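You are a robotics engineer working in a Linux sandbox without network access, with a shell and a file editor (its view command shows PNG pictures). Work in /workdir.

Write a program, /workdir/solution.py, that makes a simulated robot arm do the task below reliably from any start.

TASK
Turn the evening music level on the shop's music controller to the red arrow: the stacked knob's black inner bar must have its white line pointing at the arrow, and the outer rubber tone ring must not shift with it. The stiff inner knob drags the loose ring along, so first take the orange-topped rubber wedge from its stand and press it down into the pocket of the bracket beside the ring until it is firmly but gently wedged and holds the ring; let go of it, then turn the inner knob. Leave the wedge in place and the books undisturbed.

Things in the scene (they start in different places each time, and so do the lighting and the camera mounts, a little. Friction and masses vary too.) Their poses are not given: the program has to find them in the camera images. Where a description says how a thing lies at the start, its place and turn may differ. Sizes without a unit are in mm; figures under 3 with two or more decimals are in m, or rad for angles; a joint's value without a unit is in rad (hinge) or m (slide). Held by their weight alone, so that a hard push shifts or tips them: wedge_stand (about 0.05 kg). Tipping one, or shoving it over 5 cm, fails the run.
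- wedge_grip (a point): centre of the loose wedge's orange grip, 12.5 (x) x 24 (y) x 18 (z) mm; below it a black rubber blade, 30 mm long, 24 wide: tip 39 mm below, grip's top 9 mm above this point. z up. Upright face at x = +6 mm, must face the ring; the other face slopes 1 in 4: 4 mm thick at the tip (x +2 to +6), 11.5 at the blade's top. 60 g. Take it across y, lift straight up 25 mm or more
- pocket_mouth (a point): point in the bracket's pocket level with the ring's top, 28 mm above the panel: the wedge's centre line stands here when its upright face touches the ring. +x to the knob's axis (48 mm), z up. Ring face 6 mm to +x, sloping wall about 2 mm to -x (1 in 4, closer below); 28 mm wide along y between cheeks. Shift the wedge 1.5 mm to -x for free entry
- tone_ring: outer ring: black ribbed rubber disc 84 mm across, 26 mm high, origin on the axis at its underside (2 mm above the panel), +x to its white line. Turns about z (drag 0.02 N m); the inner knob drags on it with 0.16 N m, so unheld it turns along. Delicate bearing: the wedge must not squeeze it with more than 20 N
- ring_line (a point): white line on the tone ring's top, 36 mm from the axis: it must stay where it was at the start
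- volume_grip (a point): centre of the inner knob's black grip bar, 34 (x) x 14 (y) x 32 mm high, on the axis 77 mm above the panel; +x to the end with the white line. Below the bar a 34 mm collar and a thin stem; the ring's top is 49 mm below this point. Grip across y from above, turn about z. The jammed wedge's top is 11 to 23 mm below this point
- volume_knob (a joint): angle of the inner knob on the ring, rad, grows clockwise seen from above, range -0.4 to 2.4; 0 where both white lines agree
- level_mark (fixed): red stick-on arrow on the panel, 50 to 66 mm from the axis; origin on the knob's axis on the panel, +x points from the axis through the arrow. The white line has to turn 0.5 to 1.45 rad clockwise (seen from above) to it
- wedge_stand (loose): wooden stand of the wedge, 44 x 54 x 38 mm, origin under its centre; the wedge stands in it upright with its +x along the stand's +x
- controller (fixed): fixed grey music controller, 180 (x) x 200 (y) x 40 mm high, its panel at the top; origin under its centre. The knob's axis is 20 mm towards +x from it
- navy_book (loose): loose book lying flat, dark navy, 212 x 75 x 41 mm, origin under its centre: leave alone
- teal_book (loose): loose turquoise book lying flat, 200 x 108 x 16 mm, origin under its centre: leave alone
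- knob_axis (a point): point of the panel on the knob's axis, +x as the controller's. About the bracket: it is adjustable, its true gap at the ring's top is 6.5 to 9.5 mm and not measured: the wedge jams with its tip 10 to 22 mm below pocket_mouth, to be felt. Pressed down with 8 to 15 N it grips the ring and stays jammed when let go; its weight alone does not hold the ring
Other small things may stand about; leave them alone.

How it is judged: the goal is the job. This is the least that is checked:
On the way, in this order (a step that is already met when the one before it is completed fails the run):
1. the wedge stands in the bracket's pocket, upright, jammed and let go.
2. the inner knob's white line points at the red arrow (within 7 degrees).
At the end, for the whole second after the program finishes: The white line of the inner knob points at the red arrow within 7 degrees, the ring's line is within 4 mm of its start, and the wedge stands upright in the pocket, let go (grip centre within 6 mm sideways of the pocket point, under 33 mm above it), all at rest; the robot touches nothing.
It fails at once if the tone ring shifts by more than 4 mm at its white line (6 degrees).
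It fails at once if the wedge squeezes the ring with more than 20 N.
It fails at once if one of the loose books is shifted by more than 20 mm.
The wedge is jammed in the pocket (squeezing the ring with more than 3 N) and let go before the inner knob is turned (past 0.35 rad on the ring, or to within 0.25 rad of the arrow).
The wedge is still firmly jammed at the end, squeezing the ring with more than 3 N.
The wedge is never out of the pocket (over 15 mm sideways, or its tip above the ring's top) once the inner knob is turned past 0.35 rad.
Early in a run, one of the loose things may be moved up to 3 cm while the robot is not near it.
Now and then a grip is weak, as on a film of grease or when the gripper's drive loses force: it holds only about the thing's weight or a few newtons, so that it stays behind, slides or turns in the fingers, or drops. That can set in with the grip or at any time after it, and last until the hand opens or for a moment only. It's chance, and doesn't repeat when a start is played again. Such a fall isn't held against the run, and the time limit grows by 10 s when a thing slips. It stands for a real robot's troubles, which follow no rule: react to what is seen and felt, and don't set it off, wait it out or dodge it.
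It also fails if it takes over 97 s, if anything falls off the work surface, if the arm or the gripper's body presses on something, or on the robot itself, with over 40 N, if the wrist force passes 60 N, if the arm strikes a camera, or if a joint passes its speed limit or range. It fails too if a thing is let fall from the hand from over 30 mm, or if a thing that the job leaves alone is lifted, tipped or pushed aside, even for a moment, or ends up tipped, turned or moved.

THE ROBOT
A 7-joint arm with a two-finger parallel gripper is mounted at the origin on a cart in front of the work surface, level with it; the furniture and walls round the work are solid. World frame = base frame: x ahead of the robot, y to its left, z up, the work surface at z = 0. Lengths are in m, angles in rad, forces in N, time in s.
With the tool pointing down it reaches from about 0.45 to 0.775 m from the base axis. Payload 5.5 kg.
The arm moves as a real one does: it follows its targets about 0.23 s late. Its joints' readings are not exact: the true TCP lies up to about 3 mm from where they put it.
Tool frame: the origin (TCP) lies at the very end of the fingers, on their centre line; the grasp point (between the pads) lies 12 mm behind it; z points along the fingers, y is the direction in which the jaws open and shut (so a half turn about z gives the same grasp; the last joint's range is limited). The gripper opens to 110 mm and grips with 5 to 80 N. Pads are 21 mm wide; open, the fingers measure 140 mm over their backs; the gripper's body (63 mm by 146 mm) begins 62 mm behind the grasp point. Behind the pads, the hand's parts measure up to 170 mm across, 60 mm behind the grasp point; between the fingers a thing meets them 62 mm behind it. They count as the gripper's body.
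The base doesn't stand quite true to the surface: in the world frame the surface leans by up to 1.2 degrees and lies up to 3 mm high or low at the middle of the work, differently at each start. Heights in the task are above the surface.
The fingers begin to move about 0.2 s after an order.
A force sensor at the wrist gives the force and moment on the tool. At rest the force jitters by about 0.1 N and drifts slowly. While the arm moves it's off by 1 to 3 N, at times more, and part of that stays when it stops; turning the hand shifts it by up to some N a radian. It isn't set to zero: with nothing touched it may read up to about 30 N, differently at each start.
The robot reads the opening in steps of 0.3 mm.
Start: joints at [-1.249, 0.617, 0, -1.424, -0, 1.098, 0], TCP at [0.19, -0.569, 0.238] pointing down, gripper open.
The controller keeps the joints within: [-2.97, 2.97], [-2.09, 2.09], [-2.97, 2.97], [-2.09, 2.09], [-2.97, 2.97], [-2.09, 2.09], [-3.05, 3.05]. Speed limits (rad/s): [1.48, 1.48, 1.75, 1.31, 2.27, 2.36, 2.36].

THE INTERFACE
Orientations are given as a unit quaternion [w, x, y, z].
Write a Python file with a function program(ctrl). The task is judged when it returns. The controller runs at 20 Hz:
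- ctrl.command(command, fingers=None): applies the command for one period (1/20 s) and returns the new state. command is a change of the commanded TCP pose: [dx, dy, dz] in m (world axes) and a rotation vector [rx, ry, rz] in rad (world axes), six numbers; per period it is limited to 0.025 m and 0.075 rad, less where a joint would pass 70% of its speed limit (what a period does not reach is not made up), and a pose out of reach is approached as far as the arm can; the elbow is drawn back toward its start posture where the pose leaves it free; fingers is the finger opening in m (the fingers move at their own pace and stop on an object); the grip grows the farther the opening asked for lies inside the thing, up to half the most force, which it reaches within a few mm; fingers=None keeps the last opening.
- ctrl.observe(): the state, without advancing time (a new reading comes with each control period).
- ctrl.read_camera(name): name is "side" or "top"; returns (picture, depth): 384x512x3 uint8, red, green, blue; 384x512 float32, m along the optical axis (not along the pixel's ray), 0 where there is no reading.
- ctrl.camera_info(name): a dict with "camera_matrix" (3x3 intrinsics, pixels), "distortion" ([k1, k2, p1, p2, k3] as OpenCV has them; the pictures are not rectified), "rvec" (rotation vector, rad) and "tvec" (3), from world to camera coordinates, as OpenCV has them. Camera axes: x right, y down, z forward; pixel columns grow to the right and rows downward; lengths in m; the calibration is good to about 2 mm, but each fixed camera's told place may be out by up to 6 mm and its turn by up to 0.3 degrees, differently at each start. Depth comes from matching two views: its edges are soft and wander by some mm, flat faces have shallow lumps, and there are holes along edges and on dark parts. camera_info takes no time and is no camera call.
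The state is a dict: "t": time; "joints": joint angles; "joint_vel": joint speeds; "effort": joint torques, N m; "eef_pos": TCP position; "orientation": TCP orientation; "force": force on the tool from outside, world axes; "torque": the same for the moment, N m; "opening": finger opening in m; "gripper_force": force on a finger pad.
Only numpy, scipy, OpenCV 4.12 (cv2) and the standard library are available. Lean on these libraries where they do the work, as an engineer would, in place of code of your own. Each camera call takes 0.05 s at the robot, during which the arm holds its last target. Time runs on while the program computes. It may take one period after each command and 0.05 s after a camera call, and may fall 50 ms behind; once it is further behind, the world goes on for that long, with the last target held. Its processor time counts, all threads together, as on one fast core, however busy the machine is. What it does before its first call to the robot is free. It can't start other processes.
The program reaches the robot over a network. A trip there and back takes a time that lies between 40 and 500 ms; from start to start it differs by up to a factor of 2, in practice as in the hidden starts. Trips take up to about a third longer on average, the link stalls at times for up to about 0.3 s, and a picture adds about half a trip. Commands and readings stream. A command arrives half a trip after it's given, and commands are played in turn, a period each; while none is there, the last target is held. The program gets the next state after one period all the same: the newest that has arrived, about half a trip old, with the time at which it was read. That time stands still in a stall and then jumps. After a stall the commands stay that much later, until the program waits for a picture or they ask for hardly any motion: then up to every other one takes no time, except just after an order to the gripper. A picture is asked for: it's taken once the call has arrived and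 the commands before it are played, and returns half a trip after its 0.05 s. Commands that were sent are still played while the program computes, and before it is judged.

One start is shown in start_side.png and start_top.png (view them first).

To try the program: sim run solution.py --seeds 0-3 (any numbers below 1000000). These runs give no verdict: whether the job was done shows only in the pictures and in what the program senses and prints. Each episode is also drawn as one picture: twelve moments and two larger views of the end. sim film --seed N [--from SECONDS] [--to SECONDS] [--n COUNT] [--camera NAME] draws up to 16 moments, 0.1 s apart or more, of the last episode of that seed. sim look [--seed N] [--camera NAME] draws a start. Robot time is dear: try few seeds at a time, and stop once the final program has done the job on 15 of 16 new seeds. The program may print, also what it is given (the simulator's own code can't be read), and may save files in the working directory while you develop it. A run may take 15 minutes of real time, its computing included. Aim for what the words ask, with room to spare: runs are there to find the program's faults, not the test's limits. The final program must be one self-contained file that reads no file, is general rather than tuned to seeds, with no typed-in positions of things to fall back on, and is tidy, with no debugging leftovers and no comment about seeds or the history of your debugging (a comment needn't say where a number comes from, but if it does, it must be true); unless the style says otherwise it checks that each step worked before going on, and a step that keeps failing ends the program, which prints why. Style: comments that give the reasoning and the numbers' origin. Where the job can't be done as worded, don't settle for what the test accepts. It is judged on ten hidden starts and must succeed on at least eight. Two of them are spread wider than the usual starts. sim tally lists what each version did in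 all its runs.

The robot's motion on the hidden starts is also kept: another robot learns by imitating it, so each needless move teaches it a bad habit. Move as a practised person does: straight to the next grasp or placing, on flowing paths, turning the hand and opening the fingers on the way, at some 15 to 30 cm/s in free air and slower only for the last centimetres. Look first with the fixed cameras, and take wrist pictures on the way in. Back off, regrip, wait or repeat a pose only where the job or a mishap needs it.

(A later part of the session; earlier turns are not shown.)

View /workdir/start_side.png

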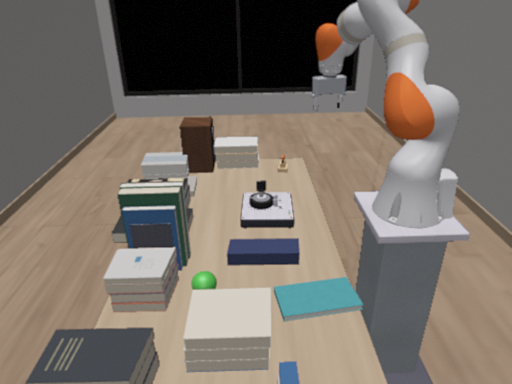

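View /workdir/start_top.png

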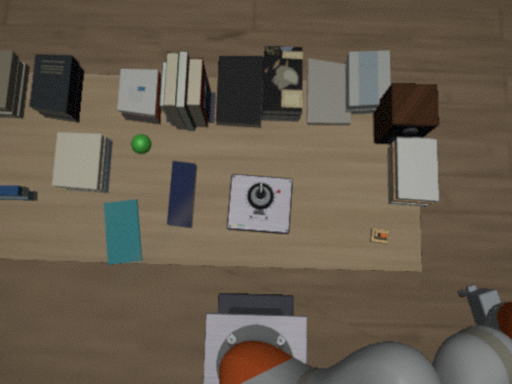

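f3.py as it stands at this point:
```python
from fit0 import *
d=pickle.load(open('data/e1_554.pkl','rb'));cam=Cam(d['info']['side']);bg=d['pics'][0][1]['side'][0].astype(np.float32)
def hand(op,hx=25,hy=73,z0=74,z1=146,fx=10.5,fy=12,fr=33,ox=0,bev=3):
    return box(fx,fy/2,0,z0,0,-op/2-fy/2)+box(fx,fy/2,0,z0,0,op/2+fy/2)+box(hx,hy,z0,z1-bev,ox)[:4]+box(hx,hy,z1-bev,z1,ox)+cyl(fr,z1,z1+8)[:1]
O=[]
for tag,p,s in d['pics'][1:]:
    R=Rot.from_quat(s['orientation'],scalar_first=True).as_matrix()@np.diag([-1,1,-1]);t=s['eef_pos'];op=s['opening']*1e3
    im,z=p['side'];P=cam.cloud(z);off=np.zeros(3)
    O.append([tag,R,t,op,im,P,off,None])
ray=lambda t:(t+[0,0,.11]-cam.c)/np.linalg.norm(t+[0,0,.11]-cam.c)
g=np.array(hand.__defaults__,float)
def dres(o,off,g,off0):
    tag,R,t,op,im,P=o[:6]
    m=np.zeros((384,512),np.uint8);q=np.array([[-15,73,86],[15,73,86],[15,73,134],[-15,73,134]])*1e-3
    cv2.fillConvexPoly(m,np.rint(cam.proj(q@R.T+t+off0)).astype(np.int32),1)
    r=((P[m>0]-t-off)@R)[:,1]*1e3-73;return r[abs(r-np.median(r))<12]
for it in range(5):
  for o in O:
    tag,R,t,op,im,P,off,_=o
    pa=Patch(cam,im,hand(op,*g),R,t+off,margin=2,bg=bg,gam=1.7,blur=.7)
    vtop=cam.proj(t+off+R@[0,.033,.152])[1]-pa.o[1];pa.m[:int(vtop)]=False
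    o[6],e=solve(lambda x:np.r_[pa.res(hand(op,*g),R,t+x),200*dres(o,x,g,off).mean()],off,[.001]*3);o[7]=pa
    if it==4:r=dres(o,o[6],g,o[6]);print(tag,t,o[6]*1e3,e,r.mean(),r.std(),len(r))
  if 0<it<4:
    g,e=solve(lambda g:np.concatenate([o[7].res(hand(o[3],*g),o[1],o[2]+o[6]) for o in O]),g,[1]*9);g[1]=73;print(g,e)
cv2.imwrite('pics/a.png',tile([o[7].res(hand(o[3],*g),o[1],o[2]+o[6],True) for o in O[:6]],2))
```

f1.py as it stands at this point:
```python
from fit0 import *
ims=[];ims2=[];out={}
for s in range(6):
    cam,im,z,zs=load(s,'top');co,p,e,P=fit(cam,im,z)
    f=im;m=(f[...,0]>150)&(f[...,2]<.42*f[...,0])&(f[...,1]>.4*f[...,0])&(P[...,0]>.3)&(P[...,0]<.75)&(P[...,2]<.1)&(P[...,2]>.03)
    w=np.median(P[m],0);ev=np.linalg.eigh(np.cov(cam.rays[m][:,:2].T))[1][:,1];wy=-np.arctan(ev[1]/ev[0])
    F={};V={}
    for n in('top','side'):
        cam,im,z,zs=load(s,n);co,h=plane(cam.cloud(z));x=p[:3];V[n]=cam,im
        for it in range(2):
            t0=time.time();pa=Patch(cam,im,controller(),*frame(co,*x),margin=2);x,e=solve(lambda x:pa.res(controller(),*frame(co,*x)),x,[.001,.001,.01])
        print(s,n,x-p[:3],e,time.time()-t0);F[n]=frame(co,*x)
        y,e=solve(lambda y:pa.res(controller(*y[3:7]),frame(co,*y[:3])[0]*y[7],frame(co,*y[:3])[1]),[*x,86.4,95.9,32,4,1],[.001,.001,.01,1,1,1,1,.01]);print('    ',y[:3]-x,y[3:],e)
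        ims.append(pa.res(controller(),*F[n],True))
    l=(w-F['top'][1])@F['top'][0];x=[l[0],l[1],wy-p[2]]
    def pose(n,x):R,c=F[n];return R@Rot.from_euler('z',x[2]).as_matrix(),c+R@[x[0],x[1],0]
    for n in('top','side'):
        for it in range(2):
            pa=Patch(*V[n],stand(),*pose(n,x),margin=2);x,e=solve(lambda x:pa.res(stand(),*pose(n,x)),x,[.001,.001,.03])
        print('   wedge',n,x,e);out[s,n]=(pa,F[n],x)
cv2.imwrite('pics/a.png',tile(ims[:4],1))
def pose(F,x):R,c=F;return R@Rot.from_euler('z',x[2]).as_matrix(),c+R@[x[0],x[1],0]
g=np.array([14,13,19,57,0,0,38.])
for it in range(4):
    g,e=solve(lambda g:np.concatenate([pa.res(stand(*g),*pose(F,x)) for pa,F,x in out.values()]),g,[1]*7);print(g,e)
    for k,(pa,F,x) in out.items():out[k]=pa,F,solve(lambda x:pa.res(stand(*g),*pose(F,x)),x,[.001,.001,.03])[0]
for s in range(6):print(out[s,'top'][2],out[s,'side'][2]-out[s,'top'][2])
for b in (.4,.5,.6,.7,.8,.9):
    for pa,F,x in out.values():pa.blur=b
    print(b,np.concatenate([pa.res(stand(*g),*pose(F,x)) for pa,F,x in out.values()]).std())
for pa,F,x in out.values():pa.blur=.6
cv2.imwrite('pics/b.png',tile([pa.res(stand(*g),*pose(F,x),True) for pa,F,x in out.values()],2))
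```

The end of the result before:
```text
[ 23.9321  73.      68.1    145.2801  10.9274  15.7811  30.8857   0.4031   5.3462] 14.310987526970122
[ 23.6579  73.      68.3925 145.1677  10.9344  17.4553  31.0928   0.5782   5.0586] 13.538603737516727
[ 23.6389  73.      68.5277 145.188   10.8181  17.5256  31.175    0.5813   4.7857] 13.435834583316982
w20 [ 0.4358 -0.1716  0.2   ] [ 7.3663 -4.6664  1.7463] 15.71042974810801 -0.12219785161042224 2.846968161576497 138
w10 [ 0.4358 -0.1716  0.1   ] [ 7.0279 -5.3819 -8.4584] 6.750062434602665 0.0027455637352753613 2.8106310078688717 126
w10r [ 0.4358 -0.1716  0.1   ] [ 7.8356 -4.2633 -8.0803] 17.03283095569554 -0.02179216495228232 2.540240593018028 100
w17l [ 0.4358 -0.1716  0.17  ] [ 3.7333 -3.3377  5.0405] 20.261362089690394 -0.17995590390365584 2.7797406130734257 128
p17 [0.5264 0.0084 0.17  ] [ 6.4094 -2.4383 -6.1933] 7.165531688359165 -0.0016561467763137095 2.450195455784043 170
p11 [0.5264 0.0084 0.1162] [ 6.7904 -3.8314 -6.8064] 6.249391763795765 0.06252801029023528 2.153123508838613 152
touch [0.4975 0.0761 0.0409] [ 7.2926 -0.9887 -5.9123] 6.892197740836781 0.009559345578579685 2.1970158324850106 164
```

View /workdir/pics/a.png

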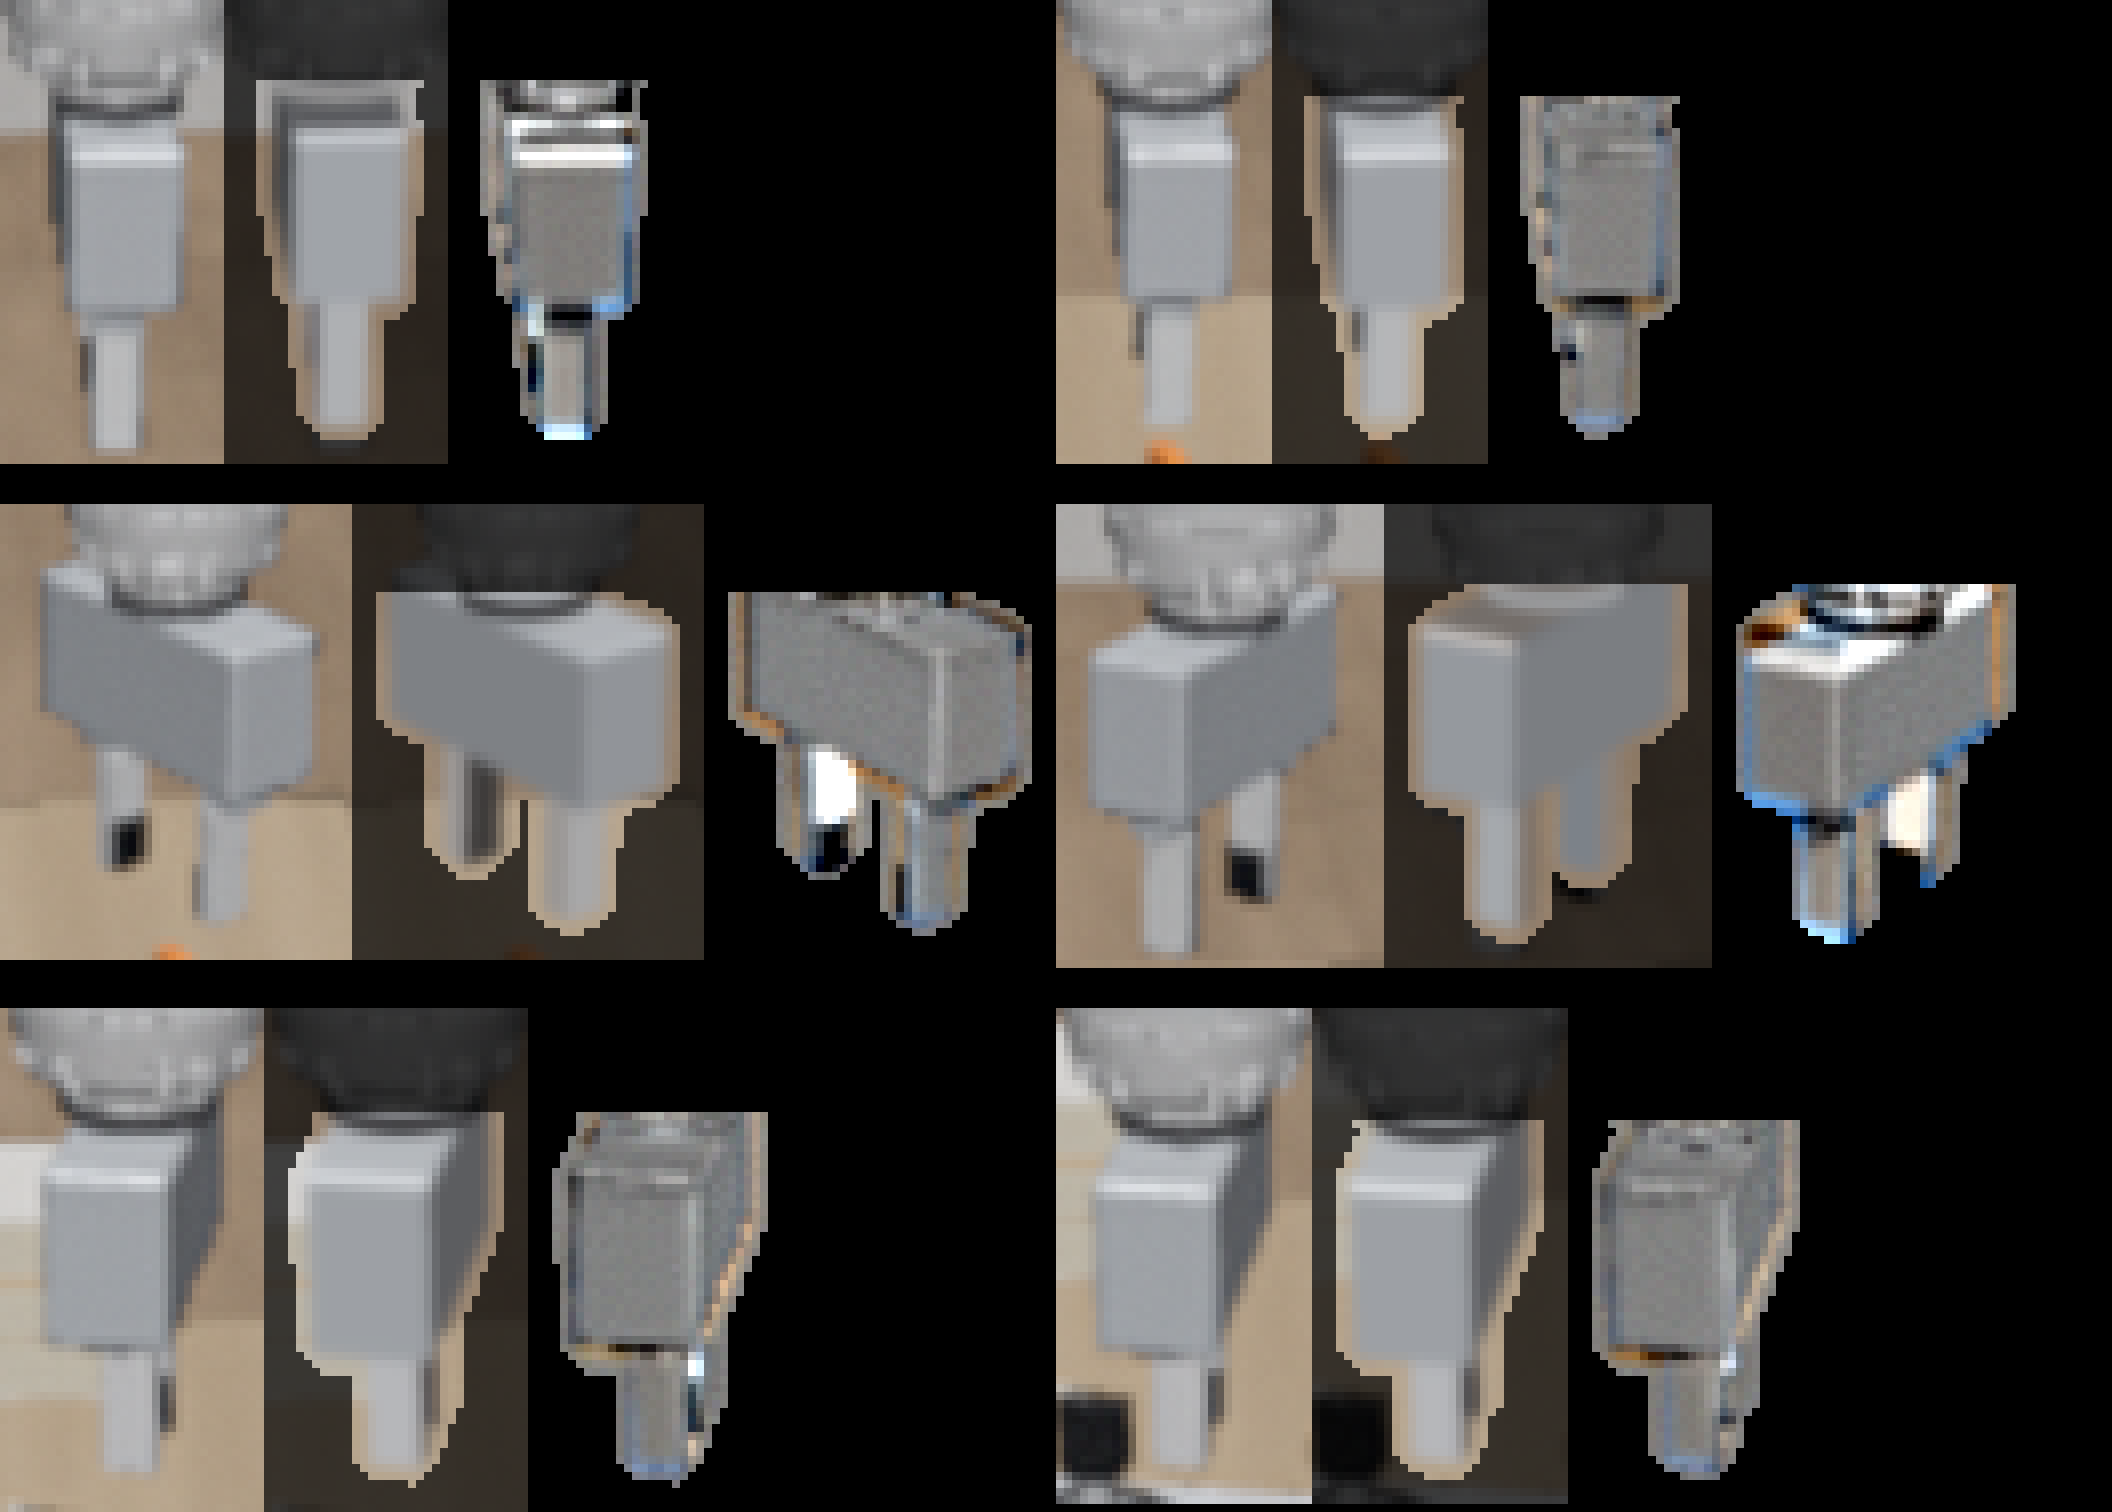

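```bash
cd /workdir; cat >> fit0.py <<'E'
def hand(op,hx=24,hy=73,z0=74,z1=150,fx=10.5,fy=15,fr=31,bev=4,fz=0,pz=24,px=10,pt=2):
    y=op/2
    return box(fx,(fy-pt)/2,fz,z0,0,-y-(fy+pt)/2)+[sum(box(px,pt/2,fz,pz,0,-y-pt/2)+box(px,pt/2,fz,pz,0,y+pt/2),[])]+box(fx,(fy-pt)/2,fz,z0,0,y+(fy+pt)/2)+box(hx,hy,z0,z1-bev)[:4]+box(hx,hy,z1-bev,z1)+cyl(fr,z1,z1+8)[:1]
E
python3 - <<'E'
s=open('/workdir/f3.py').read()
a=s.index('def hand');b=s.index('O=[]');s=s[:a]+s[b:]
s=s.replace("off=np.zeros(3)","off=np.array([.007,-.003,-.0105])").replace("[1]*9","[1]*12").replace("gam=1.7","gam=2.")
open('/workdir/f3.py','w').write(s)
s=open('/workdir/f1.py').read()
s=s.replace("wy=-np.arctan(ev[1]/ev[0])","wy=[-.35,-.13,.37,-.03,.68,-.27][s]").replace("g=np.array([14,13,19,57,0,0,38.])","g=np.array([15,12,19,55,-1,0,35.])").replace("stand()","stand(15,12,19,55,-1,0,35)").replace("controller()","controller(85.4,95.5,29.5,7)").replace("pa.blur=.6","pa.blur=.7")
s=s.replace("        y,e=solve(lambda y","        #")
s+='''
for (s,n),(pa,F,x) in out.items():
    cost=lambda x:np.sqrt(64+pa.res(stand(*g),*pose(F,x))**2).sum()
    y=solve(lambda x:pa.res(stand(*g),*pose(F,x)),x+[-.002*np.cos(x[2]),-.002*np.sin(x[2]),np.pi],[.001,.001,.03])[0];print(s,n,cost(x),cost(y)-cost(x))
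'''
open('/workdir/f1.py','w').write(s)
E
export OMP_NUM_THREADS=1; python3 f1.py | tail -28; python3 f3.py
```

View /workdir/pics/a.png

```text
[15.9349 11.5166 18.6192 55.9262 -0.9391 -0.938  32.9455] 10.562698091000513
[15.9355 11.5165 18.6191 55.9264 -0.9394 -0.9391 32.9457] 10.464315619856169
[15.9355 11.5165 18.6191 55.9264 -0.9394 -0.9391 32.9457] 10.443033762661912
[15.9355 11.5165 18.6191 55.9264 -0.9394 -0.9391 32.9457] 10.442313888688808
[-0.1368  0.2324 -0.0907] [ 0.001  -0.0066  0.0079]
[-0.0442  0.1959 -0.2831] [-0.0013 -0.0044 -0.0769]
[-0.0784 -0.1957  0.5823] [ 0.0014 -0.0055  0.0184]
[-0.1559 -0.2479  0.0109] [-0.0008 -0.0044 -0.0052]
[-0.1836  0.3329  0.8936] [-0.0004 -0.0044  0.0206]
[-0.0693 -0.3554 -0.1519] [ 0.0007 -0.0061 -0.0366]
0.4 11.647756498382488
0.5 10.893767119059484
0.6 10.44774236949257
0.7 10.366975106220748
0.8 10.577465736268184
0.9 10.971571045581832
0 top 12097.759955388148 410.9143016830567
0 side 14435.545922988287 1096.069902510424
1 top 12108.2385757206 397.21637545852354
1 side 17925.70737846926 786.3194190471077
2 top 12503.257203440804 447.76881617258186
2 side 9809.27817206475 651.6110188245766
3 top 12590.288065529536 71.25454676958361
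3 side 7686.6414666455685 68.84811752086625
4 top 10861.266859680007 736.3493268042512
4 side 16846.22754721486 1754.1254381393446
5 top 11036.699466835431 149.11639155394187
5 side 9752.796753789133 -396.5163246707234
[ 23.677   73.      76.3456 149.2217  10.0582  12.9127  30.221    4.0327   0.6139  26.2409  10.4551   2.0589] 6.1308673245961405
[ 23.5351  73.      76.1002 149.0133  10.0089  12.6606  30.233    4.037    0.5253  26.2514  10.4382   2.2367] 6.105197678140967
[ 23.5278  73.      75.9577 148.922    9.9755  12.7719  30.4259   4.0386   0.4187  25.9937  10.4124   2.5323] 6.113680091227647
w20 [ 0.4358 -0.1716  0.2   ] [  7.8351  -4.305  -11.5578] 7.0818657797080755 0.0036348654297902222 3.0935338000566057 133
w10 [ 0.4358 -0.1716  0.1   ] [  7.6326  -5.1957 -12.7795] 6.503933874852292 0.01680068648010211 2.842314115649531 133
w10r [ 0.4358 -0.1716  0.1   ] [  8.0176  -3.7303 -11.9999] 5.868850614788005 -0.006649650747432748 2.6423536341747305 97
w17l [ 0.4358 -0.1716  0.17  ] [  6.4341  -4.7298 -12.1645] 6.304228724445236 -0.003854505289518835 2.1215479784481612 111
p17 [0.5264 0.0084 0.17  ] [  7.0262  -2.5139 -10.355 ] 6.15332843419863 0.004959856114056642 2.424983157828168 161
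p11 [0.5264 0.0084 0.1162] [  7.1029  -3.9571 -11.0515] 5.606219111236993 -0.0020815400934231657 2.202609168527451 158
touch [0.4975 0.0761 0.0409] [  7.4911  -0.9221 -10.0645] 6.20273860068345 0.009716953619118927 2.1737653614265304 164
```

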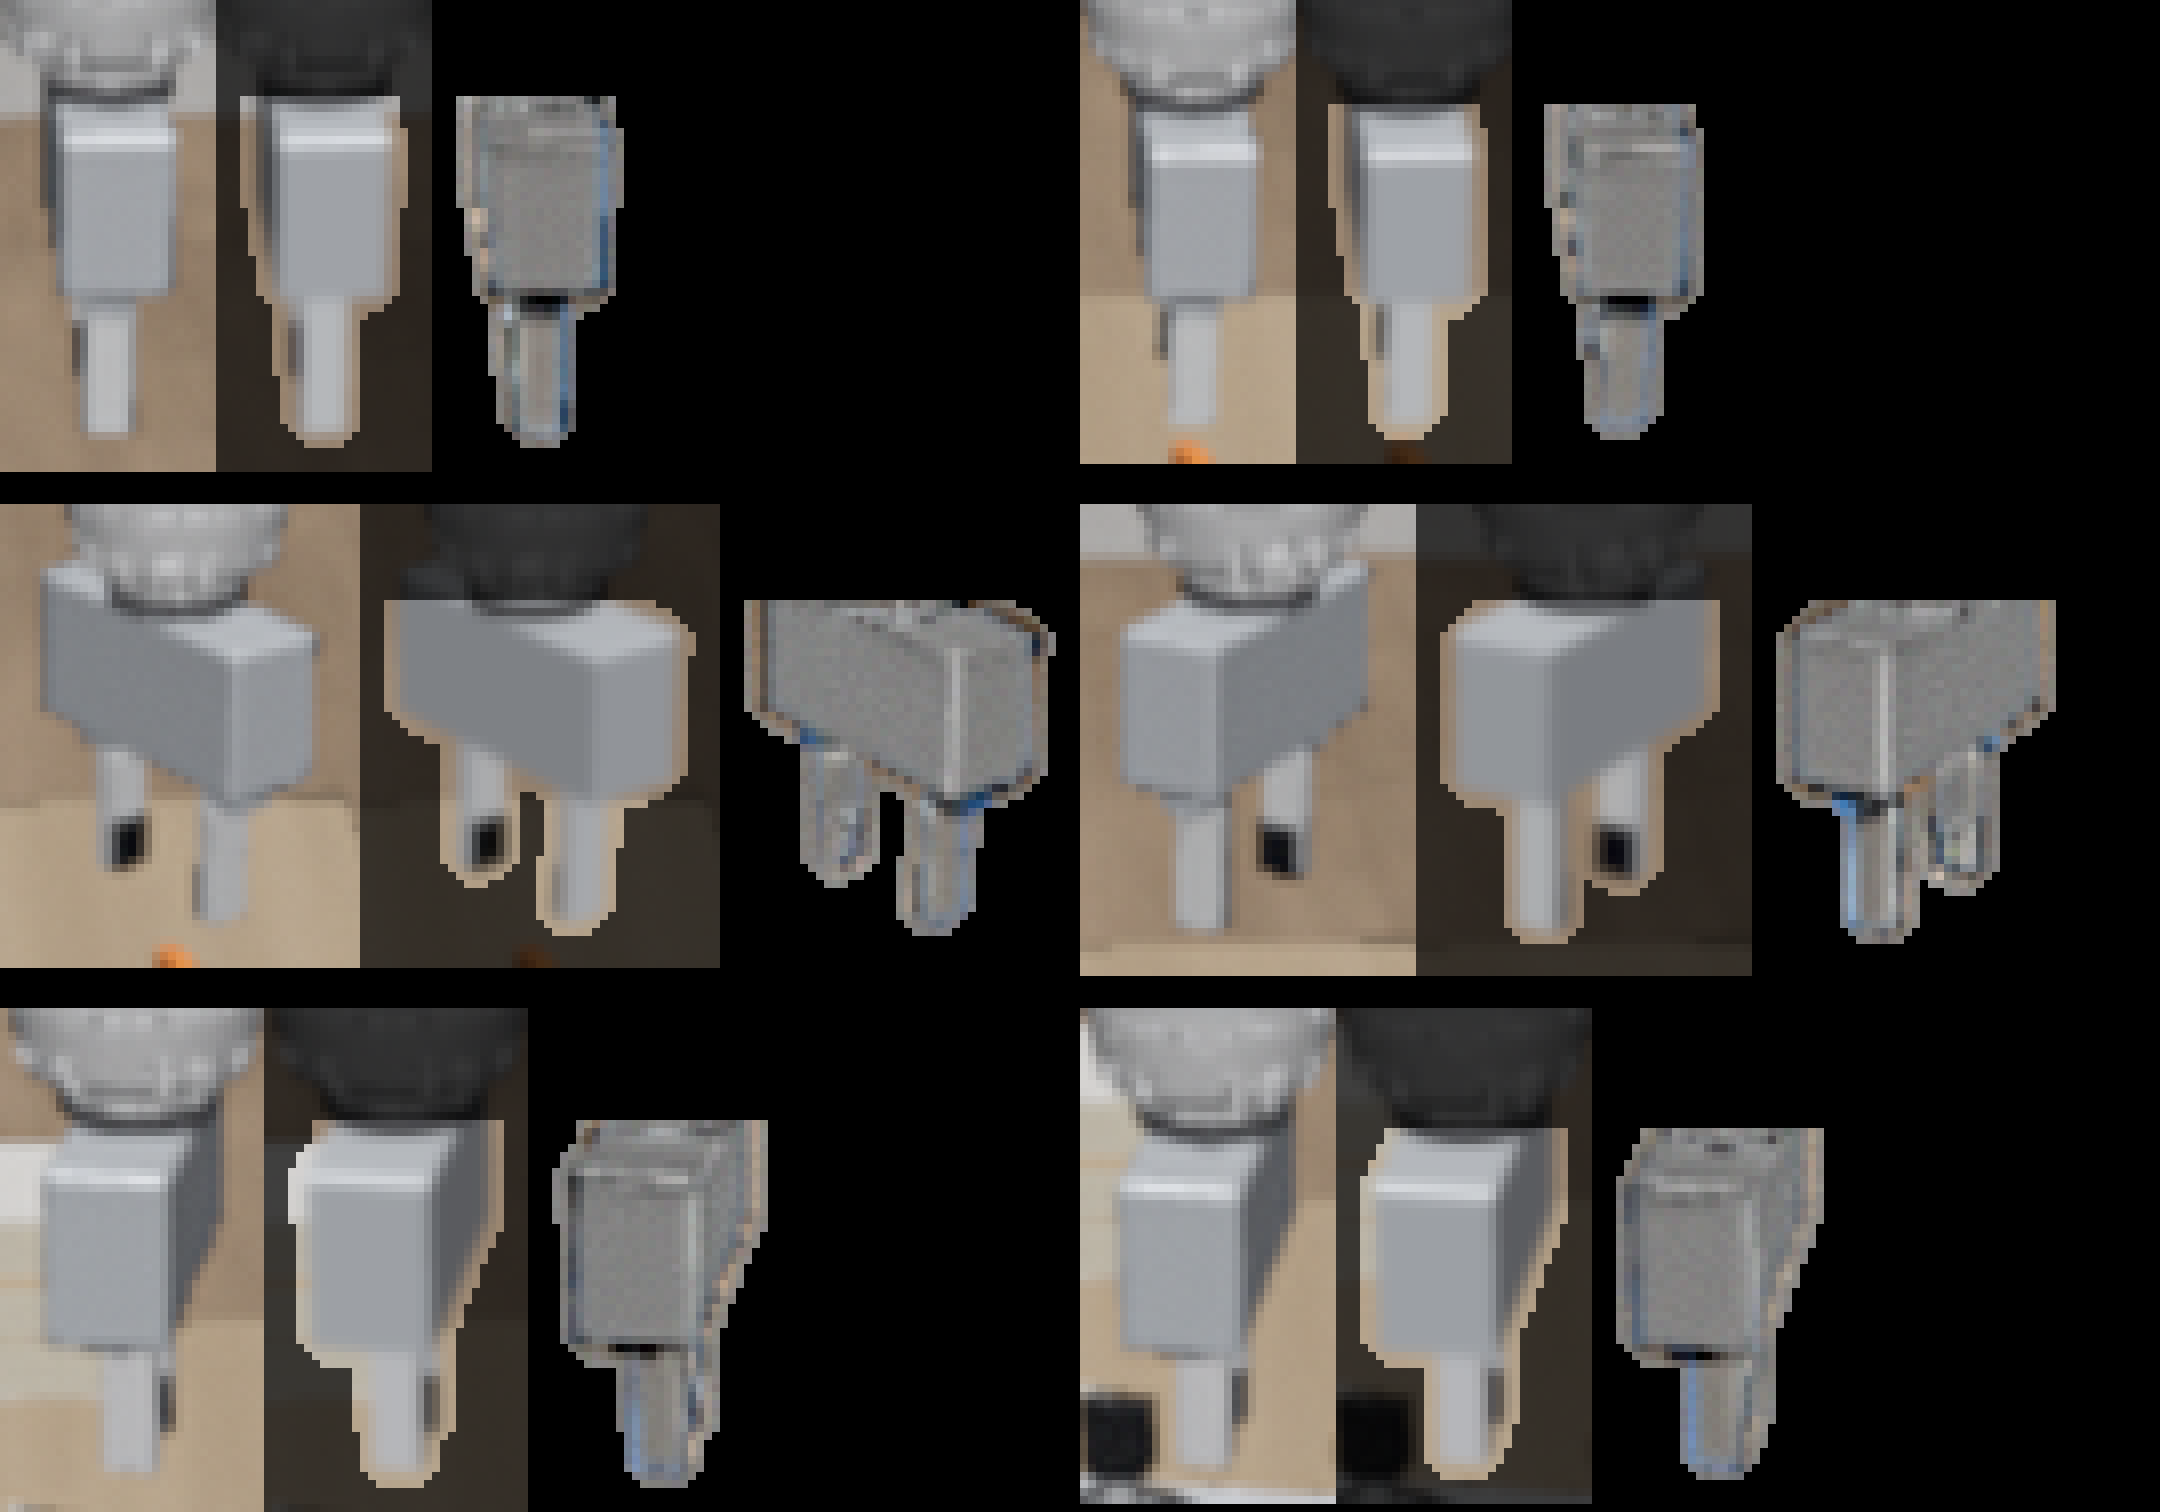

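```bash
cd /workdir; cat > base.py <<'E'
import cv2
import numpy as np
from scipy import ndimage
from scipy.interpolate import BSpline
from scipy.optimize import least_squares
from scipy.spatial.transform import Rotation

cv2.setNumThreads(1)

PERIOD = 0.05
X, Y, Z = np.eye(3)


class Failure(Exception):
    """A step that cannot be completed; the message says why."""


def unit(v):
    return v / np.linalg.norm(v)


def wrap(angle, period=2 * np.pi):
    return (angle + period / 2) % period - period / 2


class Frame:
    """A rigid pose: the columns of R are its axes, p is its origin."""

    def __init__(self, R, p):
        self.R, self.p = np.array(R, float), np.array(p, float)

    def world(self, points):
        return np.asarray(points, float) @ self.R.T + self.p

    def local(self, points):
        return (np.asarray(points, float) - self.p) @ self.R

    def at(self, x=0.0, y=0.0, z=0.0, yaw=0.0, pitch=0.0):
        """The frame that has the given pose within this one."""
        turn = Rotation.from_euler("ZY", [yaw, pitch]).as_matrix()
        return Frame(self.R @ turn, self.world([x, y, z]))

    def shifted(self, offset):
        return Frame(self.R, self.p + offset)

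    @property
    def yaw(self):
        return np.arctan2(self.R[1, 0], self.R[0, 0])


def level_frame(normal, origin, yaw=0.0):
    y = unit(np.cross(normal, [np.cos(yaw), np.sin(yaw), 0.0]))
    return Frame(np.column_stack([np.cross(y, normal), y, normal]), origin)


# ---------------------------------------------------------------- shapes
# A shape is a list of parts in painting order (later ones hide earlier ones);
# a part is a list of polygons that share one colour.

def prism(bottom, top):
    """The side faces and, last, the top face of a convex solid."""
    n = len(bottom)
    sides = [np.array([bottom[i], bottom[(i + 1) % n], top[(i + 1) % n], top[i]]) for i in range(n)]
    return [[face] for face in sides + [np.array(top)]]


def rect(x0, x1, y0, y1, z):
    return np.array([(x0, y0, z), (x1, y0, z), (x1, y1, z), (x0, y1, z)], float)


def box(x0, x1, y0, y1, z0, z1):
    return prism(rect(x0, x1, y0, y1, z0), rect(x0, x1, y0, y1, z1))


def merged(parts):
    return [[face for part in parts for face in part]]


def circle(radius, z):
    a = np.arange(24) * np.pi / 12
    return np.column_stack([radius * np.cos(a), radius * np.sin(a), np.full(24, z)])


def cylinder(radius, z0, z1):
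    parts = prism(circle(radius, z0), circle(radius, z1))
    return merged(parts[:-1]) + parts[-1:]


def placed(shape, **pose):
    frame = Frame(np.eye(3), np.zeros(3)).at(**pose)
    return [[frame.world(face) for face in part] for part in shape]


def bar_shape(angle):
    """Collar, grip bar and its white line; origin on the panel at the axis."""
    bar = box(-17, 17, -7, 7, 61, 93) + [[rect(3, 17, -1.5, 1.5, 93)]]
    return cylinder(17, 55, 61) + placed(bar, yaw=angle)


def controller_shape(angle):
    """Case, panel, bracket and knob; origin on the panel at the axis."""
    return (box(-109, 69, -100, 100, -33, 0) + [[rect(-105.4, 65.4, -95.5, 95.5, 0)]]
            + box(-49, -43, -19, -14, 0, 27)
            + cylinder(42, 2, 28) + [[circle(29.5, 28)], [circle(15, 28)]]
            + box(-58, -49, -19, 19, 0, 26) + box(-49, -43, 14, 19, 0, 27)
            + cylinder(7, 28, 55)[:1] + bar_shape(angle))


def wedge_shape(hidden=0.0):
    """Blade (less a hidden length at its tip) and grip; origin at wedge_grip."""
    blade = prism(rect(2 - hidden / 4, 6, -12, 12, hidden - 39), rect(-5.5, 6, -12, 12, -9))
    return merged(blade) + box(-6.5, 6, -12, 12, -9, 9)


STAND_GRIP = 56.0
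STAND = (box(-21, 23, -27, 27, -56, -40) + box(-11.5, 11.5, -18.6, 18.6, -40, -23)
         + wedge_shape(hidden=16))


def hand_shape(opening, held=()):
    """The gripper, upright, with its +y end toward the viewer; origin at the TCP."""
    y = opening / 2
    return (box(-10, 10, -y - 13, -y - 2.5, 0.5, 76) + merged(box(-10.4, 10.4, -y - 2.5, -y, 0.5, 26))
            + list(held)
            + merged(box(-10.4, 10.4, y, y + 2.5, 0.5, 26)) + box(-10, 10, y + 2.5, y + 13, 0.5, 76)
            + box(-23.5, 23.5, -73, 73, 76, 145)[:4] + box(-23.5, 23.5, -73, 73, 145, 149)
            + cylinder(30.5, 149, 157)[:1])


# ---------------------------------------------------------------- vision

class Camera:
    def __init__(self, ctrl, name):
        info = ctrl.camera_info(name)
        self.ctrl, self.name = ctrl, name
        self.K, self.distortion = info["camera_matrix"], info["distortion"]
        R = cv2.Rodrigues(np.asarray(info["rvec"], float))[0].T
        self.frame = Frame(R, -1000 * R @ np.ravel(info["tvec"]))
        pixels = np.dstack(np.meshgrid(np.arange(512.0), np.arange(384.0)))
        rays = cv2.undistortPoints(pixels.reshape(-1, 1, 2), self.K, self.distortion)
        self.rays = np.dstack([rays.reshape(384, 512, 2), np.ones((384, 512))]) @ R.T

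    def project(self, points):
        local = self.frame.local(points).reshape(-1, 3)
        return cv2.projectPoints(local, np.zeros(3), np.zeros(3), self.K, self.distortion)[0][:, 0]

    def across(self, point):
        """Two directions square to the line of sight: sideways, and up the picture."""
        sight = unit(point - self.frame.p)
        sideways = unit(np.cross(self.frame.R[:, 1], sight))
        return sideways, np.cross(sideways, sight)

    def look(self):
        return View(self, *self.ctrl.read_camera(self.name))


class View:
    """One picture with its point cloud (NaN where there is no depth)."""

    def __init__(self, camera, picture, depth):
        self.camera, self.picture = camera, picture.astype(np.float32)
        self.cloud = camera.rays * np.where(depth > 0, 1000 * depth, np.nan)[..., None] + camera.frame.p

    def table(self):
        """The work surface: a plane fitted to the points near z = 0 within the arm's reach."""
        points = self.cloud[::2, ::2].reshape(-1, 3)
        reach = np.hypot(points[:, 0], points[:, 1])
        points = points[(abs(points[:, 2]) < 30) & (reach > 400) & (reach < 750) & (points[:, 0] > 300)]
        if len(points) < 500:
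            raise Failure(f"the {self.camera.name} camera does not show the work surface")
        design = np.column_stack([points[:, :2], np.ones(len(points))])
        plane = np.array([0, 0, np.median(points[:, 2])])
        for band in (10, 7, 5, 4):
            near = abs(points[:, 2] - design @ plane) < band
            plane = np.linalg.lstsq(design[near], points[near, 2], rcond=None)[0]
        return level_frame(unit(np.array([-plane[0], -plane[1], 1])), [0, 0, plane[2]])

    def orange(self):
        r, g, b = np.moveaxis(self.picture, 2, 0)
        return (r > 90) & (b < 0.42 * r) & (g > 0.3 * r) & (g < 0.76 * r)

    def red(self):
        r, g, b = np.moveaxis(self.picture, 2, 0)
        return (r > 1.4 * g) & (r > 1.4 * b) & (r > 60)


def blobs(mask, least):
    labels, _ = ndimage.label(mask)
    sizes = np.bincount(labels.ravel())
    return [labels == i for i in np.flatnonzero(sizes >= least) if i]


class Patch:
    """Compares the part of a picture around a shape with a rendering of that shape.

    A pixel covers about 3 mm, so poses have to be found to a fraction of one.
    The shape is drawn finely and blurred as the camera does; the colour of each
    part is solved for, which makes the comparison independent of the lighting.
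    """

    FINE = 6      # subpixels along a pixel
    BLUR = 0.7    # pixels; this and the squaring of brightness fit the recorded pictures
    NOISE = 8.0   # grey levels; larger differences count only linearly

    def __init__(self, view, shape, frame, margin=2, backdrop=None):
        self.camera = view.camera
        corners = self.camera.project(frame.world(np.vstack(merged(shape)[0])))
        self.corner = np.maximum(corners.min(0) - margin - 2, 0).astype(int)
        end = np.minimum(corners.max(0) + margin + 4, (512, 384)).astype(int)
        if min(end - self.corner) < 5:
            raise Failure(f"what is looked for lies outside the {self.camera.name} picture")
        self.window = np.s_[self.corner[1]:end[1], self.corner[0]:end[0]]
        self.picture = view.picture[self.window]
        self.backdrop = None if backdrop is None else (backdrop.picture[self.window] / 255) ** 2
        self.size = self.picture.shape[:2]
        self.pixel = np.arange(np.prod(self.size)).reshape(self.size).repeat(self.FINE, 0).repeat(self.FINE, 1)
        self.mask = ndimage.binary_dilation(self.coverage(shape, frame)[..., 0] < 0.5, iterations=margin)

    def coverage(self, shape, frame):
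        """The share of each pixel that shows the background (channel 0) and each part."""
        labels = np.zeros(self.pixel.shape, np.uint8)
        pixels = self.camera.project(frame.world(np.vstack(merged(shape)[0])))
        fine = np.rint(((pixels - self.corner + 0.5) * self.FINE - 0.5) * 16).astype(np.int32)
        start = 0
        for label, part in enumerate(shape, 1):
            for face in part:
                outline = fine[start:start + len(face)]
                start += len(face)
                if cv2.contourArea(outline, oriented=True) < 0:  # faces the camera
                    cv2.fillConvexPoly(labels, outline, label, shift=4)
        n = len(shape) + 1
        counts = np.bincount((self.pixel * n + labels).ravel(), minlength=np.prod(self.size) * n)
        shares = counts.reshape(*self.size, n).astype(np.float32) / self.FINE ** 2
        return cv2.GaussianBlur(shares, (5, 5), self.BLUR)

    def difference(self, shape, frame):
        shares = self.coverage(shape, frame)[self.mask].astype(float)
        seen = self.picture[self.mask]
        known = 0.0
        if self.backdrop is not None:
            known, shares = shares[:, :1] * self.backdrop[self.mask], shares[:, 1:]
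        light = (seen / 255) ** 2
        weight = base = (255 / (seen.mean(1, keepdims=True) + 30)) ** 2
        for _ in range(2):  # the second pass discounts pixels that show something else
            weighted = (shares * weight).T
            colours = np.linalg.solve(weighted @ shares + 0.05 * np.eye(len(weighted)),
                                      weighted @ (light - known) + 0.05 * light.mean(0))
            error = seen - 255 * np.sqrt(shares @ np.clip(colours, 0, 1) + known)
            weight = base / (1 + (error ** 2).mean(1, keepdims=True) / 100)
        return error.ravel()


def misfit(error):
    return np.mean(np.hypot(error, Patch.NOISE)) - Patch.NOISE


def refine(difference, start, step):
    """Minimise a picture difference; slopes are taken over `step`, as renderings are not smooth."""
    start, step = np.array(start, float), np.array(step, float)

    def error(u):
        return difference(start + u * step)

    def slopes(u):
        return np.column_stack([error(u + e / 2) - error(u - e / 2) for e in np.eye(len(u))])

    fit = least_squares(error, np.zeros(len(start)), slopes, loss="soft_l1",
                        f_scale=Patch.NOISE, ftol=1e-3, xtol=1e-2, max_nfev=10)
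    return start + fit.x * step, misfit(fit.fun)


def fit_on_table(view, shape, guess, search=(), yaw_step=0.02, backdrop=None):
    """Slide and turn a shape in its own x-y plane until it matches the picture.

    `search` lists (x, y, yaw) offsets of which the best is taken to start from.
    """
    if len(search):
        reach = np.abs(search)[:, :2].max()
        patch = Patch(view, shape, guess, margin=3 + int(reach / 3), backdrop=backdrop)
        x, y, yaw = min(search, key=lambda s: misfit(patch.difference(shape, guess.at(s[0], s[1], yaw=s[2]))))
        guess = guess.at(x, y, yaw=yaw)
    for _ in range(2):
        patch = Patch(view, shape, guess, backdrop=backdrop)
        (x, y, yaw), rest = refine(lambda s: patch.difference(shape, guess.at(s[0], s[1], yaw=s[2])),
                                   [0, 0, 0], [1.5, 1.5, yaw_step])
        guess = guess.at(x, y, yaw=yaw)
        if np.hypot(x, y) < 1.5:
            break
    return guess, rest


def find_controller(view, table):
    """The knob_axis frame and the white line's angle in it, from the top camera."""
    points = table.local(view.cloud)
    height = points[..., 2]
    light = view.picture.min(2) > 70
    for blob in blobs((abs(height - 40) < 9) & light, 1500):
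        centre, size, turn = cv2.minAreaRect(points[blob][:, :2].astype(np.float32))
        if abs(min(size) - 175) > 20 or abs(max(size) - 195) > 20:
            continue
        knob = ndimage.binary_fill_holes(blob) & (height > 62) & ~light
        if knob.sum() < 100:
            continue
        # Of the rectangle's four directions, +x is the one toward the knob.
        toward = points[knob][:, :2].mean(0) - centre
        heading = np.arctan2(toward[1], toward[0])
        yaw = heading + wrap(np.radians(turn) - heading, np.pi / 2)
        axis = table.at(*centre, 40, yaw).at(x=20)
        axis, _ = fit_on_table(view, controller_shape(0), axis)
        return axis, find_line(view, axis)
    raise Failure("the controller is not to be seen")


def find_line(view, axis):
    """The white line is the brightest direction on the bar's top; the bar's outline refines it."""
    angles = np.radians(np.arange(-180, 180, 5))
    spokes = np.array([(r * np.cos(a), r * np.sin(a), 93) for a in angles for r in (4, 6, 8)])
    u, v = view.camera.project(axis.world(spokes)).T
    brightness = ndimage.map_coordinates(view.picture.mean(2), [v, u], order=1).reshape(len(angles), -1)
    angle = angles[brightness.mean(1).argmax()]
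    patch = Patch(view, bar_shape(angle), axis)
    return refine(lambda a: patch.difference(controller_shape(a[0]), axis), [angle], [0.08])[0][0]


def find_arrow(view, axis):
    """The arrow's direction from the axis: the centroid of the redness 46 to 70 mm out on the panel."""
    grid = np.dstack([*np.meshgrid(np.arange(-70.0, 71), np.arange(-70.0, 71)), np.zeros((141, 141))])
    grid = grid[abs(np.linalg.norm(grid, axis=2) - 58) < 12]
    u, v = view.camera.project(axis.world(grid)).T
    redness = ndimage.map_coordinates(view.picture[..., 0] - view.picture[..., 1], [v, u], order=1)
    redness -= np.median(redness)
    if redness.max() < 30:
        raise Failure("the red arrow is not to be seen")
    weight = np.maximum(redness - 0.3 * redness.max(), 0)
    weight[np.linalg.norm(grid - grid[redness.argmax()], axis=1) > 14] = 0
    x, y, _ = weight @ grid
    return np.arctan2(y, x)


def find_wedge(view, table):
    """The wedge_grip frame of the wedge in its stand, from the top camera."""
    points = table.local(view.cloud)
    found = []
    for blob in blobs(view.orange() & (abs(points[..., 2] - 55) < 25), 12):
        if blob.sum() > 120:
            continue
        # Depth is poor on so small a thing: meet the rays with the grip's known height instead.
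        rays, eye = view.camera.rays[blob] @ table.R, table.local(view.camera.frame.p)
        spot = eye + rays * (STAND_GRIP + 7 - eye[2]) / rays[:, 2:]
        guess = table.at(*spot.mean(0)[:2], STAND_GRIP)
        turns = [(0, 0, a) for a in np.radians(np.arange(-90, 90, 15))]
        found.append(fit_on_table(view, STAND, guess, turns, yaw_step=0.06))
    return min(found, key=lambda f: f[1])[0] if found else None


def find_hand(view, backdrop, guess, opening, reach):
    """Where the side camera sees the hand, whose orientation is known, and the misfit."""
    camera = view.camera
    if guess.local(camera.frame.p)[1] < 0:
        guess = guess.at(yaw=np.pi)
    shape = hand_shape(opening)
    sideways, up = camera.across(guess.world([0, 0, 100]))

    def patch_at(frame, margin):
        patch = Patch(view, shape, frame, margin, backdrop)
        flange = camera.project(frame.world([0, 30, 155]))[0, 1]
        patch.mask[:max(int(flange) - patch.corner[1], 0)] = False  # the wrist is not modelled
        return patch

    def moved(s):
        return guess.shifted(s[0] * sideways + s[1] * up)

    steps = np.arange(-reach, reach + 1, 4)
    patch = patch_at(guess, 2 + reach // 3)
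    guess = moved(min(((a, b) for a in steps for b in steps),
                      key=lambda s: misfit(patch.difference(shape, moved(s)))))

    # The distance comes from the depth of the body's flat end, well inside its soft edges.
    end = np.zeros(view.picture.shape[:2], np.uint8)
    face = guess.world([(-15, 73, 87), (15, 73, 87), (15, 73, 137), (-15, 73, 137)])
    cv2.fillConvexPoly(end, np.rint(camera.project(face)).astype(np.int32), 1)
    gaps = guess.local(view.cloud[end > 0])[:, 1] - 73
    gaps = gaps[abs(gaps) < 30]
    if len(gaps) < 20:
        raise Failure("the side camera does not show the hand")
    gap = gaps[abs(gaps - np.median(gaps)) < 8].mean()
    sight = np.cross(up, sideways)
    guess = guess.shifted(sight * gap / (sight @ guess.R[:, 1]))

    patch = patch_at(guess, 2)
    shift, rest = refine(lambda s: patch.difference(shape, moved(s)), [0, 0], [1.5, 1.5])
    return moved(shift).p, rest


# ---------------------------------------------------------------- the arm

FLIP = np.diag([-1.0, 1.0, -1.0])  # tool axes <-> hand axes (z up, jaws along y)


class Arm:
    """Streams poses of the hand frame to the robot and keeps the latest state."""

    def __init__(self, ctrl):
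        self.ctrl = ctrl
        self.state = ctrl.observe()
        self.target = self.pose
        self.fingers = None

    @property
    def pose(self):
        R = Rotation.from_quat(self.state["orientation"], scalar_first=True).as_matrix()
        return Frame(R @ FLIP, 1000 * np.asarray(self.state["eef_pos"]))

    @property
    def opening(self):
        return 1000 * self.state["opening"]

    @property
    def grip(self):
        return self.state["gripper_force"]

    @property
    def wrench(self):
        return np.concatenate([self.state["force"], self.state["torque"]])

    def step(self, target=None, fingers=None):
        """One period. The fingers get an order only when it is a new one."""
        target = target or self.target
        turn = Rotation.from_matrix(target.R @ self.target.R.T).as_rotvec()
        order = None if fingers is None or fingers == self.fingers else fingers / 1000
        self.state = self.ctrl.command(np.concatenate([(target.p - self.target.p) / 1000, turn]), order)
        self.target = target
        if fingers is not None:
            self.fingers = fingers

    def hold(self, seconds, fingers=None):
        """Stand still; returns the mean wrench meanwhile."""
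        readings = []
        for _ in range(round(seconds / PERIOD)):
            self.step(fingers=fingers)
            readings.append(self.wrench)
        return np.mean(readings, 0)

    def path(self, goal, via=(), speed=280.0, spin=1.0):
        """Poses, one a period, along a spline that rounds off the via points."""
        start = self.target
        points = np.array([start.p, *via, goal.p])
        degree = min(len(points) - 1, 2)
        knots = np.r_[[0] * degree, np.linspace(0, 1, len(points) - degree + 1), [1] * degree]
        curve = BSpline(knots, points, degree)(np.linspace(0, 1, 200))
        arc = np.r_[0, np.cumsum(np.linalg.norm(np.diff(curve, axis=0), axis=1))]
        turn = Rotation.from_matrix(goal.R @ start.R.T).as_rotvec()
        # An even speed, smoothed into gentle ramps that are longer for faster moves.
        even = max(arc[-1] / speed, np.linalg.norm(turn) / spin, 0.1)
        ramp = np.hanning(7 + int(arc[-1] / even / 30))[1:-1]
        shares = np.cumsum(np.convolve(np.ones(int(np.ceil(even / PERIOD))), ramp))
        for share in shares / shares[-1]:
            point = [np.interp(share * arc[-1], arc, column) for column in curve.T]
            turned = min(share / 0.9, 1.0) if len(via) else share  # the turn is done before arriving
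            yield Frame(Rotation.from_rotvec(turned * turn).as_matrix() @ start.R, point)

    def move(self, goal, via=(), fingers=None, **pace):
        for pose in self.path(goal, via, **pace):
            self.step(pose, fingers)
E
cat > devlog.py <<'E'
import pickle as _pk, os as _os
class Rec:
    def __init__(s,c): s.c=c;s.log=[];s.pics=[];s.notes={};s.tag='';s.info={n:c.camera_info(n) for n in('top','side')};s.cmd=np.r_[c.observe()['eef_pos']*1e3,0,0,0];s.f=None;s.name='/workdir/data/%s_%.1f.pkl'%(TAG,abs(s.info['top']['tvec'][1]*1e4))
    def camera_info(s,n): return s.c.camera_info(n)
    def observe(s): return s.c.observe()
    def command(s,d,fingers=None):
        st=s.c.command(d,fingers);s.cmd=s.cmd+np.array(d)*[1e3,1e3,1e3,1,1,1]
        if fingers is not None:s.f=fingers*1e3
        s.log.append((s.tag,s.cmd,s.f,st));return st
    def read_camera(s,n):
        r=s.c.read_camera(n);s.pics.append((s.tag,n,r,s.c.observe(),len(s.log)));return r
    def save(s): _pk.dump(dict(info=s.info,log=s.log,pics=s.pics,notes=s.notes),open(s.name,'wb'));return s.name
E
cat > t1.py <<'E'
from base import *
import pickle,time
np.set_printoptions(precision=2,suppress=True,linewidth=160)
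class C:
    def __init__(s,d):s.d=d
    def camera_info(s,n):return s.d['info'][n]
    def read_camera(s,n):return s.d[n][0]
for k in range(6):
    c=C(pickle.load(open(f'data/s{k}.pkl','rb')));top,side=Camera(c,'top'),Camera(c,'side');t0=time.process_time()
    vt,vs=top.look(),side.look();Tt,Ts=vt.table(),vs.table()
    ax,line=find_controller(vt,Tt);ar=find_arrow(vt,ax);w=find_wedge(vt,Tt);t1=time.process_time()
    on=lambda f,h:Ts.at(*Ts.local(f.p)[:2],h,f.yaw)
    a2,e=fit_on_table(vs,controller_shape(line),on(ax,40),[(x,y,0) for x in(-8,0,8) for y in (-14,0,14)])
    g=a2.at(*ax.local(w.p),w.yaw-ax.yaw);w2,e2=fit_on_table(vs,STAND,g,yaw_step=.06)
    print(k,ax.p,np.degrees([ax.yaw,line,ar,w.yaw]),w.p,a2.p-ax.p,w2.p-g.p,'%.2f %.1f %.1f'%(w2.yaw-w.yaw,e,e2),'%.2f %.2f'%(t1-t0,time.process_time()-t1))
E
OMP_NUM_THREADS=1 python3 t1.py
```

```text
0 [644.19 -22.57  42.9 ] [-14.04  -7.69 -73.86 -19.3 ] [547.48 240.92  61.92] [-4.4   4.73 -7.06] [-0.89 -5.54 -0.07] 0.02 4.9 2.5 0.19 0.13
1 [598.77  -0.57  37.5 ] [ 12.81 -13.17 -61.82  -4.75] [492.15 176.2   56.02] [  2.89 -10.07   1.44] [-0.67 -3.73  0.02] -0.05 4.4 7.5 0.21 0.14
2 [573.91  -0.89  42.95] [-11.72  -7.78 -70.67  22.53] [ 436.67 -172.56   55.65] [  3.01  -0.49 -14.24] [ 0.58 -7.54 -0.13] -0.03 4.7 3.1 0.25 0.17
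3 [ 657.71 -100.96   41.22] [  2.43  -7.23 -62.32   2.92] [ 491.59 -356.25   53.88] [-1.21  8.36  5.62] [ 0.13 -5.12  0.01] -0.01 4.0 3.5 0.22 0.14
4 [621.63 -55.17  36.9 ] [-12.32  -9.15 -63.16  38.78] [493.6  312.47  53.83] [ 7.85 -7.58  1.25] [-1.09 -3.61  0.02] 0.03 7.2 2.4 0.17 0.18
5 [645.63  15.05  38.15] [ -6.32 -11.11 -68.81 -15.3 ] [ 516.93 -328.35   48.47] [ 0.62  0.78 -0.89] [ 0.85 -5.41 -0.1 ] -0.01 4.5 5.4 0.14 0.10
```

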